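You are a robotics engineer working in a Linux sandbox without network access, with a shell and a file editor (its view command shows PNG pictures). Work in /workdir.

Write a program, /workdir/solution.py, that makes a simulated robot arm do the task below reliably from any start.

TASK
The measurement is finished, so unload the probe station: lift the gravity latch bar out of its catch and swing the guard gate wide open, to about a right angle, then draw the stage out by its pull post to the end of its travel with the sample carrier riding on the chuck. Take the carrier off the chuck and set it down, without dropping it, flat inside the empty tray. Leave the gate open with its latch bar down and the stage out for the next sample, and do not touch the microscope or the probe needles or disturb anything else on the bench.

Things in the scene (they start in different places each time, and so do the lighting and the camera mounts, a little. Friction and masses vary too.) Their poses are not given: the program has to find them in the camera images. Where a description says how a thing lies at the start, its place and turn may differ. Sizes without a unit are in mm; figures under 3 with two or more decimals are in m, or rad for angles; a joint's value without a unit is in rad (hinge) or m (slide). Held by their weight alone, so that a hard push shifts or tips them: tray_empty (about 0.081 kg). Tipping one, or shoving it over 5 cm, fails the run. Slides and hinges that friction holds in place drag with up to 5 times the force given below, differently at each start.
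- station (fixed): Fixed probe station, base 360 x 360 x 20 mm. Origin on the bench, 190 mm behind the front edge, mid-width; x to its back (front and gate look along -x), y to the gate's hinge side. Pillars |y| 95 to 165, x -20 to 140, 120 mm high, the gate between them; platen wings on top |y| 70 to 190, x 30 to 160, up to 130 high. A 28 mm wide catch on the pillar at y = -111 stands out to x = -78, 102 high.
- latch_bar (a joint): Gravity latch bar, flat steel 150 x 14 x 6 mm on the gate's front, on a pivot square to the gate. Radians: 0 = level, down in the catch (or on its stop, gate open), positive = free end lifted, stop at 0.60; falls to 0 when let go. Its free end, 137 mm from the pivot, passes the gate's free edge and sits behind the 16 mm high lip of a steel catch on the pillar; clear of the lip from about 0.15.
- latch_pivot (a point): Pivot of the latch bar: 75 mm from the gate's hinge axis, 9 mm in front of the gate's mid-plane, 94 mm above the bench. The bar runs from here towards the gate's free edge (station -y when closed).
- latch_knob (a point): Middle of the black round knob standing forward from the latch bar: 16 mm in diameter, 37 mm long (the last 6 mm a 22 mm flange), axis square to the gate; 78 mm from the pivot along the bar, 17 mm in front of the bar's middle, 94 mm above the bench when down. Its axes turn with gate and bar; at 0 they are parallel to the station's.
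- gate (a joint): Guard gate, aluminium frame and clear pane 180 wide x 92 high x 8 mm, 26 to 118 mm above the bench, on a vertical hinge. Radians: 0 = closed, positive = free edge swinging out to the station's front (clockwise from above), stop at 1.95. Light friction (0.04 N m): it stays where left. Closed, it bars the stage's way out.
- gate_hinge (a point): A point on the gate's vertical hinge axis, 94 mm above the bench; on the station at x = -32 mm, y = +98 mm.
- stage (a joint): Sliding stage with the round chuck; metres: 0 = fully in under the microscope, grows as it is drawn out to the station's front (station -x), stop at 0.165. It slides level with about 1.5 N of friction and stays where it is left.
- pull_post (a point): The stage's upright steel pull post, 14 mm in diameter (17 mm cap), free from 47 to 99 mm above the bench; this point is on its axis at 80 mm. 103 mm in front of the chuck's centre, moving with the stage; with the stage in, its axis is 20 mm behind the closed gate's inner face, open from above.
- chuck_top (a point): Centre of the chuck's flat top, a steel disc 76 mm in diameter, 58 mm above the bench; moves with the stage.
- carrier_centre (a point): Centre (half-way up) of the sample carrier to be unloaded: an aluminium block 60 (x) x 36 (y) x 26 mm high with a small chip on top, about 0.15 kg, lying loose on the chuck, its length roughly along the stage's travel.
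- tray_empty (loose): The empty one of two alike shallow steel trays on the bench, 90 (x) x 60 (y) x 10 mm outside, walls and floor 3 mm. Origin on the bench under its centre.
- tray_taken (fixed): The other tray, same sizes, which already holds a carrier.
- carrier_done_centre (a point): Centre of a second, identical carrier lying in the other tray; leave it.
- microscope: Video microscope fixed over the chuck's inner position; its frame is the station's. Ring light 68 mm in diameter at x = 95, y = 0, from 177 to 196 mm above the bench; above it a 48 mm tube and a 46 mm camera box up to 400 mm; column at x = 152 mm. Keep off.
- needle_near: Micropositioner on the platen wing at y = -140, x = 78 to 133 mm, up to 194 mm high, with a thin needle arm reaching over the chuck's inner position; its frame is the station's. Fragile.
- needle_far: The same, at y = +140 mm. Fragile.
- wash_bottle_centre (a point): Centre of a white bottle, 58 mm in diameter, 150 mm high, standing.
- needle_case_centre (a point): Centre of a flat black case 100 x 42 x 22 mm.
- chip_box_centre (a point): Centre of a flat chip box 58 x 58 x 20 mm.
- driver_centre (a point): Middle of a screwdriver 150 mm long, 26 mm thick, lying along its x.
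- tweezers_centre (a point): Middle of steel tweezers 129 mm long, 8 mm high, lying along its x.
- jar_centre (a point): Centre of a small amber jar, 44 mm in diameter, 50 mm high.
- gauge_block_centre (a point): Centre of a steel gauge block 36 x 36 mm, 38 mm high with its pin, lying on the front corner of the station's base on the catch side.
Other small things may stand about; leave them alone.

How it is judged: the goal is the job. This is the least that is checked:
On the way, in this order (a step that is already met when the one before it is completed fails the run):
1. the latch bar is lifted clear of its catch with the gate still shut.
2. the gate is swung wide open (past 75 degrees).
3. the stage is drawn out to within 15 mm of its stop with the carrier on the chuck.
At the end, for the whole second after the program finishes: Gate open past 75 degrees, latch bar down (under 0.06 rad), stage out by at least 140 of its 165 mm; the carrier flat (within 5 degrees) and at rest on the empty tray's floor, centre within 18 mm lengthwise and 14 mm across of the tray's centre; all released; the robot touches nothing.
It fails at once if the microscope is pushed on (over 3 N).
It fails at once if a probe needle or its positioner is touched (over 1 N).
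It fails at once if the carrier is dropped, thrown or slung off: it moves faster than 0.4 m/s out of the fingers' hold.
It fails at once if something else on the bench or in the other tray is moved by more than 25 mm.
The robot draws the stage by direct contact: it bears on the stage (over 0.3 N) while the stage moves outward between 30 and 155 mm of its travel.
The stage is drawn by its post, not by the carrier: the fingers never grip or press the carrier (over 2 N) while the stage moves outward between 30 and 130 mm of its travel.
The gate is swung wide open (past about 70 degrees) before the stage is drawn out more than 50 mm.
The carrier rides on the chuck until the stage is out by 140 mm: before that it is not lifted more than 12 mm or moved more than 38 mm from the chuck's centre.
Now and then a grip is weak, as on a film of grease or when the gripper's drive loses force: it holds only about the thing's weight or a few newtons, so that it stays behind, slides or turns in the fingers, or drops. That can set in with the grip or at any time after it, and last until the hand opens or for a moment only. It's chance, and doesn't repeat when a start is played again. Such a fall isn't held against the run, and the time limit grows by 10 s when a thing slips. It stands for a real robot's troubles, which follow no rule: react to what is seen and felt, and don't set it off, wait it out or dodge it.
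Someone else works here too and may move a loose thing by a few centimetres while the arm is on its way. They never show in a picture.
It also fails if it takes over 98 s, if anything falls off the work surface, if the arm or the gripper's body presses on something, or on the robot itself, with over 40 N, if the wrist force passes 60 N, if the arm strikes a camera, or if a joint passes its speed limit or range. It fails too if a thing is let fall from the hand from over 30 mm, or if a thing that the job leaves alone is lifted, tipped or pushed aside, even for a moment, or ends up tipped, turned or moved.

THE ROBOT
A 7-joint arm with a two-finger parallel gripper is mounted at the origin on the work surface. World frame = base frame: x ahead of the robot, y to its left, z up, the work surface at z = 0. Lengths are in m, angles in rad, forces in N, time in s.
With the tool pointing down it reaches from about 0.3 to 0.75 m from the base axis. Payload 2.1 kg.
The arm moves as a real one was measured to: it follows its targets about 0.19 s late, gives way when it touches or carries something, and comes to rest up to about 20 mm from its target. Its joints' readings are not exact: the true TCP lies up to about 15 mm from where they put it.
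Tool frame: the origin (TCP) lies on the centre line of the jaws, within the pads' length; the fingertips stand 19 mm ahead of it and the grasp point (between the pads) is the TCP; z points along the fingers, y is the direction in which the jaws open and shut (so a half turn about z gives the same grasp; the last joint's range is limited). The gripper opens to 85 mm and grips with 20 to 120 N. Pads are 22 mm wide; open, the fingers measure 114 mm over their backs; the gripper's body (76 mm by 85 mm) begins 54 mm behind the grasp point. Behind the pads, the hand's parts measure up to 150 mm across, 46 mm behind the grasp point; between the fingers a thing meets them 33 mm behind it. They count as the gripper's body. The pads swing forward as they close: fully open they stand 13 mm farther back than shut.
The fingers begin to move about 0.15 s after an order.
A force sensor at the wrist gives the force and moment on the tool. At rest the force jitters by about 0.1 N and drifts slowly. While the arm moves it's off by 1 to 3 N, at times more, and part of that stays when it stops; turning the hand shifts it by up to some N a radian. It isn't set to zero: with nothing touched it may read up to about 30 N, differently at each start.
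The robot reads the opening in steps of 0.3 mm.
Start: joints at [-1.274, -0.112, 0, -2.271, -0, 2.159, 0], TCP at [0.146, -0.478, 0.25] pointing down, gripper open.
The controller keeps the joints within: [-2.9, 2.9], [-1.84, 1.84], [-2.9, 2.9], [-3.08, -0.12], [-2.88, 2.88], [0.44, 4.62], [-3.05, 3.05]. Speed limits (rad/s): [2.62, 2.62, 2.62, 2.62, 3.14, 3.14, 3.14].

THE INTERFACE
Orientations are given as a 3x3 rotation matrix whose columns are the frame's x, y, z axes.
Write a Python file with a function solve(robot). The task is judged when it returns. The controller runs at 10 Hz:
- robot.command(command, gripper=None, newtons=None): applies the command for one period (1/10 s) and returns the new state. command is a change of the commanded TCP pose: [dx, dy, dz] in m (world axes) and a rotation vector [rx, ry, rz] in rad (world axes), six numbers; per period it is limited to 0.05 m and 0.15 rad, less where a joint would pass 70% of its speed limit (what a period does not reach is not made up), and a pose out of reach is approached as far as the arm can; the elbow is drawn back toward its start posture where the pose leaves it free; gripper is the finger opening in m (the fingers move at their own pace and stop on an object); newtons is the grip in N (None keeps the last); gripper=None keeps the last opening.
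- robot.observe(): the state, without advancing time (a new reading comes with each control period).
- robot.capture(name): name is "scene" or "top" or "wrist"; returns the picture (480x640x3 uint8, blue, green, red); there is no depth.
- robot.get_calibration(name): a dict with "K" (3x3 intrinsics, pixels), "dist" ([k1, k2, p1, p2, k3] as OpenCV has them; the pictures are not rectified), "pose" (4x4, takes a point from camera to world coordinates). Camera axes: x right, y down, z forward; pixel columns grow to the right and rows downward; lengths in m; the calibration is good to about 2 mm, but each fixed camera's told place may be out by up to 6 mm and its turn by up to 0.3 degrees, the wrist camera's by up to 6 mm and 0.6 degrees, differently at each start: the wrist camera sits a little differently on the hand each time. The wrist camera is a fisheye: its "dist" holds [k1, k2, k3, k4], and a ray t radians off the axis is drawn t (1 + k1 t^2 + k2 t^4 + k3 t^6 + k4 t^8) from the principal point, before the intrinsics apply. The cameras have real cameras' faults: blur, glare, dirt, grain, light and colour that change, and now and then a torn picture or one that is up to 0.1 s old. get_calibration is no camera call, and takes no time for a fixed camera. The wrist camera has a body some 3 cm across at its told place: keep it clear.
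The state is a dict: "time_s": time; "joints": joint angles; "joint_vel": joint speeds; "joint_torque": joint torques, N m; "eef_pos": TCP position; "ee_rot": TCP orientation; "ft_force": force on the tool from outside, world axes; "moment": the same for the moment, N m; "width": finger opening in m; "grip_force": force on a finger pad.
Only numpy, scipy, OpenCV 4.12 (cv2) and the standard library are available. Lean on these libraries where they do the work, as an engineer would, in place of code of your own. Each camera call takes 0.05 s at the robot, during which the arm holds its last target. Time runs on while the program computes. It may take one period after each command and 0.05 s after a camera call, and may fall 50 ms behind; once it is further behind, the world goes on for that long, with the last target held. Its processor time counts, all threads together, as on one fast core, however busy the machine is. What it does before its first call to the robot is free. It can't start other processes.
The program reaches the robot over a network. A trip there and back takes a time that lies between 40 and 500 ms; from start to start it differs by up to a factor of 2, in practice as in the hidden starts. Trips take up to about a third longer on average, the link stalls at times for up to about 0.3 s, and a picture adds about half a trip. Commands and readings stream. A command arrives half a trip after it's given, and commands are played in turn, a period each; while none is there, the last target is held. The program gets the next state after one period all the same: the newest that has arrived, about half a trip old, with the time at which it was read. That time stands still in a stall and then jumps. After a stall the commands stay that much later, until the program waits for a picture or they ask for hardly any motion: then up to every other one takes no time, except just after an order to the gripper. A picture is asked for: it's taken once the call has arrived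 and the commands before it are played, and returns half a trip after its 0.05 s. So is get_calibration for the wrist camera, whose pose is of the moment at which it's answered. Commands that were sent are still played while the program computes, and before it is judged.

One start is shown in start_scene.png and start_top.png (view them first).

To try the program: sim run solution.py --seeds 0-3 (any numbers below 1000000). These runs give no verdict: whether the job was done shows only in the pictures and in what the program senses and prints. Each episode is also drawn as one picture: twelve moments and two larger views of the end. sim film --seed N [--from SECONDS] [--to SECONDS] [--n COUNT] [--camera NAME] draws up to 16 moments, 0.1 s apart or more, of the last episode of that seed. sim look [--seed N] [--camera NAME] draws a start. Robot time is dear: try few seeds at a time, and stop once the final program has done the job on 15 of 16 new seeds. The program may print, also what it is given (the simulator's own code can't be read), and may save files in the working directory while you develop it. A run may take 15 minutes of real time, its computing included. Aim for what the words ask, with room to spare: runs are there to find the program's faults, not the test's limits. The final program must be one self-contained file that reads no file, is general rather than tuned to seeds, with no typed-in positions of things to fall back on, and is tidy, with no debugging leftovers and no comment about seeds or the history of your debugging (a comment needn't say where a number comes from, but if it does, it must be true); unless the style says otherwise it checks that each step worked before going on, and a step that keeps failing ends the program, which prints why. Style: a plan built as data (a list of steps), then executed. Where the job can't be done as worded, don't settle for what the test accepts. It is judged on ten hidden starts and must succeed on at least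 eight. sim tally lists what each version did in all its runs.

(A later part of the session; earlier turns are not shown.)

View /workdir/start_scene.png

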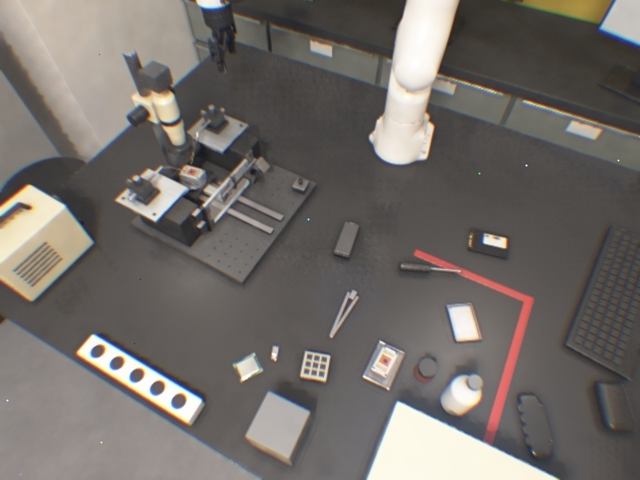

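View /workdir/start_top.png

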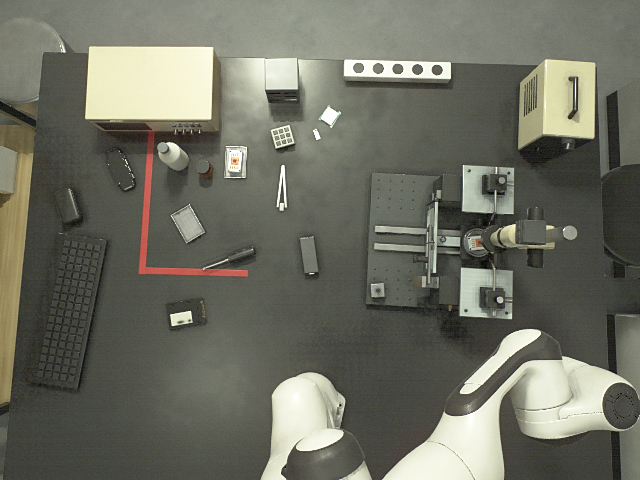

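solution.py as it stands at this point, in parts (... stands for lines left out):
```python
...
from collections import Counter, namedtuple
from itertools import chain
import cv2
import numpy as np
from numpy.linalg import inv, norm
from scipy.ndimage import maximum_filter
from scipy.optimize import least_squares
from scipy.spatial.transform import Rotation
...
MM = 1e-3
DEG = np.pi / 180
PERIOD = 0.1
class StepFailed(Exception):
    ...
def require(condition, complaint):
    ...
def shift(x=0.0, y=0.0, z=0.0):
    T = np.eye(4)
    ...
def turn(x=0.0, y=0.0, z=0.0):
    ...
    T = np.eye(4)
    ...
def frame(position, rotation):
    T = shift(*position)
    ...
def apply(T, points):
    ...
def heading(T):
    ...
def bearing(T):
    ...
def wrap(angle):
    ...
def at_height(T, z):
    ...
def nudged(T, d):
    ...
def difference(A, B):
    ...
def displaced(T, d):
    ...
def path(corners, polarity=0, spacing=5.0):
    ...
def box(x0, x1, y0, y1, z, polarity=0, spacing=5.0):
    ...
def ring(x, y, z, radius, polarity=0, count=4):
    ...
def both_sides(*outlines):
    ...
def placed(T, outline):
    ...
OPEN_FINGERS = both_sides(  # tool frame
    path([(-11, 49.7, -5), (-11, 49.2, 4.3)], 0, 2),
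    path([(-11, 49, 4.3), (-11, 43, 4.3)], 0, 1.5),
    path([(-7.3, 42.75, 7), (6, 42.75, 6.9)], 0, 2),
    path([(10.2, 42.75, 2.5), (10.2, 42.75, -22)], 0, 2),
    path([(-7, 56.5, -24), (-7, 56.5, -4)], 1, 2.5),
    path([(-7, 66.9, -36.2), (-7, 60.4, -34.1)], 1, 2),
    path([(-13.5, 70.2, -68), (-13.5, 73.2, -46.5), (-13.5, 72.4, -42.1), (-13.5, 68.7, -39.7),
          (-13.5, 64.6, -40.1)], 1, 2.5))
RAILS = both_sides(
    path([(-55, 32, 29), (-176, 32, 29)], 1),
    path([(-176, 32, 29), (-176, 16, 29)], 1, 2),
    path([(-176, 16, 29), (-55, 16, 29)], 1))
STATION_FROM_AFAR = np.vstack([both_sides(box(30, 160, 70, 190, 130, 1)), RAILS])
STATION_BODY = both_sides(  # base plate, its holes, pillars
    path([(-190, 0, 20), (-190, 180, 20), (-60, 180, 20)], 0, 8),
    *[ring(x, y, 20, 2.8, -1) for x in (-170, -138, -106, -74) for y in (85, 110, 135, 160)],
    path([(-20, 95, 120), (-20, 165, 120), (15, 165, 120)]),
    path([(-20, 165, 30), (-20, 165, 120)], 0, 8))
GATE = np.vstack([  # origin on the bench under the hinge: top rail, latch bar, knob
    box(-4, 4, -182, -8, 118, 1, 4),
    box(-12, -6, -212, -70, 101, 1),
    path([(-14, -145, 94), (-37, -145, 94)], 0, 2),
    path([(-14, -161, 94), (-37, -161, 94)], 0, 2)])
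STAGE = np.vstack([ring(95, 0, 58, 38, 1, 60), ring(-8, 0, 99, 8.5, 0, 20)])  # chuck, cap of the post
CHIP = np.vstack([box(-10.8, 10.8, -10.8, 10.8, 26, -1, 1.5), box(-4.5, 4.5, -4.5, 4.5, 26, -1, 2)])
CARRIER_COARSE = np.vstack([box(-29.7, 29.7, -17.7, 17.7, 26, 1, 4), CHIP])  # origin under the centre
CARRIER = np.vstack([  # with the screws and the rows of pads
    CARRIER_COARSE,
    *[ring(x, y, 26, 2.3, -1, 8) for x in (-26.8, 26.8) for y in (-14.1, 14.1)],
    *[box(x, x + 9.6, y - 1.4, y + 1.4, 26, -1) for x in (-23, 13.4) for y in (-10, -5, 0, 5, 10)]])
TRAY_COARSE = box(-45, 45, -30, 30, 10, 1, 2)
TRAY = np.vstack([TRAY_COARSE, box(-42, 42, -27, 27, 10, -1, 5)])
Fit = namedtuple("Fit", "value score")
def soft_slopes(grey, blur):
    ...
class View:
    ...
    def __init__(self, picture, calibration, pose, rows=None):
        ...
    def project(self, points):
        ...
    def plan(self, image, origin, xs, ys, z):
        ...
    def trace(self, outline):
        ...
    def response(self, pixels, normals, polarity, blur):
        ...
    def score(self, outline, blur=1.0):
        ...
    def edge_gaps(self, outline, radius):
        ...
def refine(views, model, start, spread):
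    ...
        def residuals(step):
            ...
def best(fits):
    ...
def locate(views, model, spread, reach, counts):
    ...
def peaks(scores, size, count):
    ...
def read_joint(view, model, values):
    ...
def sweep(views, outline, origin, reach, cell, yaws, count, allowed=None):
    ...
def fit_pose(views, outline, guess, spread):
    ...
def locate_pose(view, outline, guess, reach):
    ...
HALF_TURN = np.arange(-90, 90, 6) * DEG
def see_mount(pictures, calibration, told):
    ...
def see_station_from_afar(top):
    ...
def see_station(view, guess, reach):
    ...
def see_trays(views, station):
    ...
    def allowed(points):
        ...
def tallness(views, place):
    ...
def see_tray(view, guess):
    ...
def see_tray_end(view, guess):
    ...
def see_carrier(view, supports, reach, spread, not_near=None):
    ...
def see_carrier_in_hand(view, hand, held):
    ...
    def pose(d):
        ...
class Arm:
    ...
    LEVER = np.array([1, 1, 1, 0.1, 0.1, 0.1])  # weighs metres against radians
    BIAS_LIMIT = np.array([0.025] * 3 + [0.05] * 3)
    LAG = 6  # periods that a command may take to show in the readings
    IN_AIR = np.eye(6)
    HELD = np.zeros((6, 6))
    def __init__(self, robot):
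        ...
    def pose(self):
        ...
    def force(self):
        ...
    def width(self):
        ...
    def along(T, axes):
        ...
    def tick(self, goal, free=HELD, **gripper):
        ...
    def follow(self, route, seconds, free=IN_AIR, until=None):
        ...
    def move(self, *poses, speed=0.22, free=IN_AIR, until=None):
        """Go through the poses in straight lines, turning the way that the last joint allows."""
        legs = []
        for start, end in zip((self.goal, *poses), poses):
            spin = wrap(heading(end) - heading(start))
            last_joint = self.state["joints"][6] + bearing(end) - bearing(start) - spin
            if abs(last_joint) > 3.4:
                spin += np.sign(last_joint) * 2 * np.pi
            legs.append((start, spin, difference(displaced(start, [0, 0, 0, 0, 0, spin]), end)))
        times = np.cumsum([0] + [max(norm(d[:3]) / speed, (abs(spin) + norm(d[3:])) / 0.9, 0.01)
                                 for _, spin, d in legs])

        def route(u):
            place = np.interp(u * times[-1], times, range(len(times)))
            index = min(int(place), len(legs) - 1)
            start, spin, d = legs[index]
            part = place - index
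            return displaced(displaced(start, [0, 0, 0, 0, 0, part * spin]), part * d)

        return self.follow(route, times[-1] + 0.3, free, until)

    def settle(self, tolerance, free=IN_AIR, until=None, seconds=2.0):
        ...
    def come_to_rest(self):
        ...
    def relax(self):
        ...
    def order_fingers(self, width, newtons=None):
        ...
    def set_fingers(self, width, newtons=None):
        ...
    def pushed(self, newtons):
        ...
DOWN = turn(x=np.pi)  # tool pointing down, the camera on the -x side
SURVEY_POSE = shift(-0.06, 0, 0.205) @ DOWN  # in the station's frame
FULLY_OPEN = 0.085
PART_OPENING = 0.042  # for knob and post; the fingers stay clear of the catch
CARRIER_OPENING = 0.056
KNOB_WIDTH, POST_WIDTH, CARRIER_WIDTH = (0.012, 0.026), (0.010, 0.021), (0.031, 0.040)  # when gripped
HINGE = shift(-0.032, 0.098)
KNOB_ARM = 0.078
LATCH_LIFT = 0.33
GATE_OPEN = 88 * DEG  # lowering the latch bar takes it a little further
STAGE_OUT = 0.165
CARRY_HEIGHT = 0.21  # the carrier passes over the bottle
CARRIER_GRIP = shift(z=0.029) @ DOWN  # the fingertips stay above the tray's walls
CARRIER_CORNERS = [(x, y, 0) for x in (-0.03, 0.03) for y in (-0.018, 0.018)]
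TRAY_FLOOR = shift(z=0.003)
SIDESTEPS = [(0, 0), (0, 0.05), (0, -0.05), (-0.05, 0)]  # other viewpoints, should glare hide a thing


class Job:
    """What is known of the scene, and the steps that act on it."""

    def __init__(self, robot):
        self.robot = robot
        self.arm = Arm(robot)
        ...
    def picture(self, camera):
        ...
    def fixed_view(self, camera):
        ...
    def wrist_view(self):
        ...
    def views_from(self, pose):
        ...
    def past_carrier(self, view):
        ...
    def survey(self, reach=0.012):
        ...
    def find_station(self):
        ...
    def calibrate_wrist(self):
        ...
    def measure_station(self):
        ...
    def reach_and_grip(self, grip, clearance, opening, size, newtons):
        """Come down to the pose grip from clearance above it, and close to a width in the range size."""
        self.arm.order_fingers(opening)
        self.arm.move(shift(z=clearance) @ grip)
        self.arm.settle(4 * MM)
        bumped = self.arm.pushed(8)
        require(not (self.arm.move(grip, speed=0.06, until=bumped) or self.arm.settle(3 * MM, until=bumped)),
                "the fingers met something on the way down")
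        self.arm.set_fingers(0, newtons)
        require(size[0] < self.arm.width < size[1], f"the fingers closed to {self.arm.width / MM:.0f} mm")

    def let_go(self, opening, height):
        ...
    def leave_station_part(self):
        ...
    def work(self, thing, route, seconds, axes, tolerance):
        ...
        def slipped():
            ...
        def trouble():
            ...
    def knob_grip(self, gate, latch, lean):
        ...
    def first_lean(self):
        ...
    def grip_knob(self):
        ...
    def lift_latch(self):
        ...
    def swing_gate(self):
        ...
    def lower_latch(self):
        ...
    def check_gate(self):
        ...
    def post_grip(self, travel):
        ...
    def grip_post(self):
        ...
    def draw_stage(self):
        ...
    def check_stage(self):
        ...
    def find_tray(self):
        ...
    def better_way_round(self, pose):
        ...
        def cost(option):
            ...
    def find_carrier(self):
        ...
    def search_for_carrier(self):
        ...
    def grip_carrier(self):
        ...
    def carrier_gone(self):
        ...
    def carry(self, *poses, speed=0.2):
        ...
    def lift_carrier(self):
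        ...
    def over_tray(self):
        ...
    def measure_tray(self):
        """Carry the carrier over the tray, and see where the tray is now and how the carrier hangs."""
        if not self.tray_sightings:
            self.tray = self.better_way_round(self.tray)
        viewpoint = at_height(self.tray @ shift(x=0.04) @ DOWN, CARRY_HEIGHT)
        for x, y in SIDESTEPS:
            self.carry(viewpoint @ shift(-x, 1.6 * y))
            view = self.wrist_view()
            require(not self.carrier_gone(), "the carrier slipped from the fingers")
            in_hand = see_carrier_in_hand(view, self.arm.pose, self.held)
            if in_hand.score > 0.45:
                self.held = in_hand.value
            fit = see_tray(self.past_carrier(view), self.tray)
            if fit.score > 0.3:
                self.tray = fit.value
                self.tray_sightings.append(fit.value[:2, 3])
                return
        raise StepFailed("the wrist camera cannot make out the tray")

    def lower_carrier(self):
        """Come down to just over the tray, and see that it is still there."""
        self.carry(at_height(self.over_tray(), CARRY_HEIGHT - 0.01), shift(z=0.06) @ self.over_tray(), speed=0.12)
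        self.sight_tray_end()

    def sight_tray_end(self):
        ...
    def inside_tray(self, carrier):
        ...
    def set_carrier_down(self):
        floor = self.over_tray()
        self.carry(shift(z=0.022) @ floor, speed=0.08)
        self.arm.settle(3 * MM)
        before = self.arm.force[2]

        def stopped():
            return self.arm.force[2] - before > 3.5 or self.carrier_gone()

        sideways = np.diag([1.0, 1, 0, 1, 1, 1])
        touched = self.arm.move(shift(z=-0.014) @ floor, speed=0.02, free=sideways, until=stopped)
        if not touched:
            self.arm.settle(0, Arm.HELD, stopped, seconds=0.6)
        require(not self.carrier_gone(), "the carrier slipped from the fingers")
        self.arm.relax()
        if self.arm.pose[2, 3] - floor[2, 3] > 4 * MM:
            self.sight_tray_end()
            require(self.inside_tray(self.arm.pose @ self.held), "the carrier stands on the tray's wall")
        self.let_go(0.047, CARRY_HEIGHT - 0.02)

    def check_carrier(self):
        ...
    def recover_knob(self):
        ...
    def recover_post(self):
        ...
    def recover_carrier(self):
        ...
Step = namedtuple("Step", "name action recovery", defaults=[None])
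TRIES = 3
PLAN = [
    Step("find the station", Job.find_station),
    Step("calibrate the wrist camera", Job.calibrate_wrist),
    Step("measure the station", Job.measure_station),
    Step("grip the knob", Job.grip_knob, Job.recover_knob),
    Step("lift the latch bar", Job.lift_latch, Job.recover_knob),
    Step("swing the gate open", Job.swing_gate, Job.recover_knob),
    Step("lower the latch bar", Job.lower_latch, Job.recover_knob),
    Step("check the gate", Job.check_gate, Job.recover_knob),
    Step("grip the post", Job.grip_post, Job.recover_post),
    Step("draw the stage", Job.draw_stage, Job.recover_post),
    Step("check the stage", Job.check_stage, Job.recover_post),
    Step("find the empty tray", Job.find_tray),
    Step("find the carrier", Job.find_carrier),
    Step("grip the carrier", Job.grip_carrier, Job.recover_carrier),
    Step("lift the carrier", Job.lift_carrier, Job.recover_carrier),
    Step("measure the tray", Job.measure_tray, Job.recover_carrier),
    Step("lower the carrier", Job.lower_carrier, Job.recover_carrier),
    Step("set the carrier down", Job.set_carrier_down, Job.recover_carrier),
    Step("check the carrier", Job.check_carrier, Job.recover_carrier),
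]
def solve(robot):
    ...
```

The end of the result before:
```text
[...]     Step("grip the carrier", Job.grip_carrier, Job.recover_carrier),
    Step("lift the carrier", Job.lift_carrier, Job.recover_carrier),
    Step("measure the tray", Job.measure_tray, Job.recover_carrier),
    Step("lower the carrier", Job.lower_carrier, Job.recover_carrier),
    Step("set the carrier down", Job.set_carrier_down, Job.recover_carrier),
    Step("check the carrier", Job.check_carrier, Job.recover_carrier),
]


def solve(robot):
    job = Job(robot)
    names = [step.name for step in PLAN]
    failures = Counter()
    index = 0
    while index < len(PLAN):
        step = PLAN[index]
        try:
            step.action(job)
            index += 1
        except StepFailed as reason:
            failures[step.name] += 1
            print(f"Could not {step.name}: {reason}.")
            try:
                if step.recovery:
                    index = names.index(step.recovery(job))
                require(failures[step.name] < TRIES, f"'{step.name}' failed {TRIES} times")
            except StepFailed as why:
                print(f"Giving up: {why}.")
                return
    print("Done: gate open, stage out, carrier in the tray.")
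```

```bash
cd /workdir; cat > dev/p6.py <<'E'
s=open('solution.py').read()
def r(a,b):
    global s
    assert s.count(a)==1,(s.count(a),a);s=s.replace(a,b)
r('''        viewpoint = at_height(self.tray @ shift(x=0.04) @ DOWN, CARRY_HEIGHT)
        for x, y in SIDESTEPS:
            self.carry(viewpoint @ shift(-x, 1.6 * y))
''','''        for x, y in TRAY_VIEWPOINTS:
            self.carry(at_height(self.tray @ shift(x, y) @ DOWN, CARRY_HEIGHT))
''')
r("should glare hide a thing\n","should glare hide a thing\nTRAY_VIEWPOINTS = [(0.04, 0), (0.04, 0.08), (0.04, -0.08), (0.09, 0)]  # the carrier out of the way\n")
r('''        self.carry(at_height(self.over_tray(), CARRY_HEIGHT - 0.01), shift(z=0.06) @ self.over_tray(), speed=0.12)
''','''        floor = self.over_tray()
        self.carry(at_height(floor, CARRY_HEIGHT - 0.01), shift(z=0.06) @ floor, speed=0.12)
''')
r('''        self.arm.move(shift(z=clearance) @ grip)
''','''        require(not self.arm.move(shift(z=clearance) @ grip, until=self.arm.pushed(15)),
                "the hand met something on the way")
''')
r("            if abs(last_joint) > 3.4:\n","            if abs(last_joint) > 3.4:  # well past its range: go the long way round\n")
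open('solution.py','w').write(s)
E
python3 dev/p6.py; sim run solution.py --seeds 200-207 | tee dev/f1.txt
```

```text
seed 200: ran (58.71 s, 1.19 s of it while the program computed)
  peaks (forces smoothed over 0.04 s; joint_speed as a share of its limit): {'wrist_N': 10.31, 'joint_speed': 0.33}
  printed:
    Done: gate open, stage out, carrier in the tray.
seed 201: ran (59.22 s, 1.26 s of it while the program computed)
  peaks (forces smoothed over 0.04 s; joint_speed as a share of its limit): {'wrist_N': 8.88, 'joint_speed': 0.31}
  printed:
    Done: gate open, stage out, carrier in the tray.
seed 202: ran (60.94 s, 1.04 s of it while the program computed)
  peaks (forces smoothed over 0.04 s; joint_speed as a share of its limit): {'wrist_N': 10.35, 'joint_speed': 0.31}
  printed:
    Done: gate open, stage out, carrier in the tray.
seed 203: ran (62.98 s, 1.13 s of it while the program computed)
  peaks (forces smoothed over 0.04 s; joint_speed as a share of its limit): {'wrist_N': 10.57, 'joint_speed': 0.32}; upsets: ['tray_empty was moved 23 mm at 49.2 s']
  printed:
    Done: gate open, stage out, carrier in the tray.
seed 204: ran (57.79 s, 1.22 s of it while the program computed)
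  peaks (forces smoothed over 0.04 s; joint_speed as a share of its limit): {'wrist_N': 10.66, 'joint_speed': 0.36}
  printed:
    Done: gate open, stage out, carrier in the tray.
seed 205: ran (63.3 s, 1.18 s of it while the program computed)
  peaks (forces smoothed over 0.04 s; joint_speed as a share of its limit): {'wrist_N': 11.67, 'joint_speed': 0.35}; upsets: ['tray_empty was moved 21 mm at 49.1 s']
  printed:
    Done: gate open, stage out, carrier in the tray.
seed 206: ran (64.17 s, 1.18 s of it while the program computed)
  peaks (forces smoothed over 0.04 s; joint_speed as a share of its limit): {'wrist_N': 8.84, 'joint_speed': 0.31}; upsets: ['tray_empty was moved 22 mm at 51.0 s']
  printed:
    Done: gate open, stage out, carrier in the tray.
seed 207: ran (60.95 s, 1.12 s of it while the program computed)
  peaks (forces smoothed over 0.04 s; joint_speed as a share of its limit): {'wrist_N': 10.08, 'joint_speed': 0.31}; upsets: ['tray_empty was moved 16 mm at 46.7 s']
  printed:
    Done: gate open, stage out, carrier in the tray.
seed 200 drawn, picture: /workdir/pics/film_34_200.png
seed 201 drawn, picture: /workdir/pics/film_34_201.png
seed 202 drawn, picture: /workdir/pics/film_34_202.png
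seed 203 drawn, picture: /workdir/pics/film_34_203.png
seed 204 drawn, picture: /workdir/pics/film_34_204.png
seed 205 drawn, picture: /workdir/pics/film_34_205.png
seed 206 drawn, picture: /workdir/pics/film_34_206.png
seed 207 drawn, picture: /workdir/pics/film_34_207.png
8 run
```

```bash
cd /workdir; sim run solution.py --seeds 208-215 | grep -v drawn | tee dev/f2.txt; python3 -c "
import cv2,numpy as np,glob
def e(s):
    im=cv2.imread(sorted(glob.glob(f'pics/film_*_{s}.png'))[-1])[675:]
    o=np.hstack([im[100:330,150:450],im[60:290,680:1150]]).copy();cv2.putText(o,str(s),(5,22),0,.7,(0,255,255),2);return cv2.resize(o,None,fx=1.25,fy=1.25)
for n,b in (('m.png',200),('m2.png',208)): cv2.imwrite(n,np.vstack([np.hstack([e(b+i),e(b+i+1)]) for i in range(0,8,2)]))"
```

View /workdir/m.png

View /workdir/m2.png

```text
seed 208: ran (62.16 s, 1.18 s of it while the program computed)
  peaks (forces smoothed over 0.04 s; joint_speed as a share of its limit): {'wrist_N': 11.37, 'joint_speed': 0.38}
  printed:
    Done: gate open, stage out, carrier in the tray.
seed 209: ran (85.22 s, 1.41 s of it while the program computed)
  peaks (forces smoothed over 0.04 s; joint_speed as a share of its limit): {'wrist_N': 12.89, 'joint_speed': 0.33}
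  printed:
    Could not check the carrier: the carrier is not inside the tray's walls.
    Done: gate open, stage out, carrier in the tray.
seed 210: ran (57.55 s, 1.23 s of it while the program computed)
  peaks (forces smoothed over 0.04 s; joint_speed as a share of its limit): {'wrist_N': 9.49, 'joint_speed': 0.32}; upsets: ['tray_empty was moved 23 mm at 44.3 s']
  printed:
    Done: gate open, stage out, carrier in the tray.
seed 211: ran (60.34 s, 1.11 s of it while the program computed)
  peaks (forces smoothed over 0.04 s; joint_speed as a share of its limit): {'wrist_N': 9.85, 'joint_speed': 0.32}; upsets: ['tray_empty was moved 22 mm at 47.2 s']
  printed:
    Done: gate open, stage out, carrier in the tray.
seed 212: ran (64.7 s, 1.23 s of it while the program computed)
  peaks (forces smoothed over 0.04 s; joint_speed as a share of its limit): {'wrist_N': 12.18, 'joint_speed': 0.33}
  printed:
    Done: gate open, stage out, carrier in the tray.
seed 213: ran (61.52 s, 1.04 s of it while the program computed)
  peaks (forces smoothed over 0.04 s; joint_speed as a share of its limit): {'wrist_N': 11.16, 'joint_speed': 0.34}
  printed:
    Done: gate open, stage out, carrier in the tray.
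seed 214: ran (59.02 s, 1.23 s of it while the program computed)
  peaks (forces smoothed over 0.04 s; joint_speed as a share of its limit): {'wrist_N': 11.47, 'joint_speed': 0.32}; upsets: ['tray_empty was moved 24 mm at 45.8 s']
  printed:
    Done: gate open, stage out, carrier in the tray.
seed 215: ran (57.53 s, 1.17 s of it while the program computed)
  peaks (forces smoothed over 0.04 s; joint_speed as a share of its limit): {'wrist_N': 11.69, 'joint_speed': 0.32}; upsets: ['tray_empty was moved 25 mm at 43.9 s']
  printed:
    Done: gate open, stage out, carrier in the tray.
8 run
```

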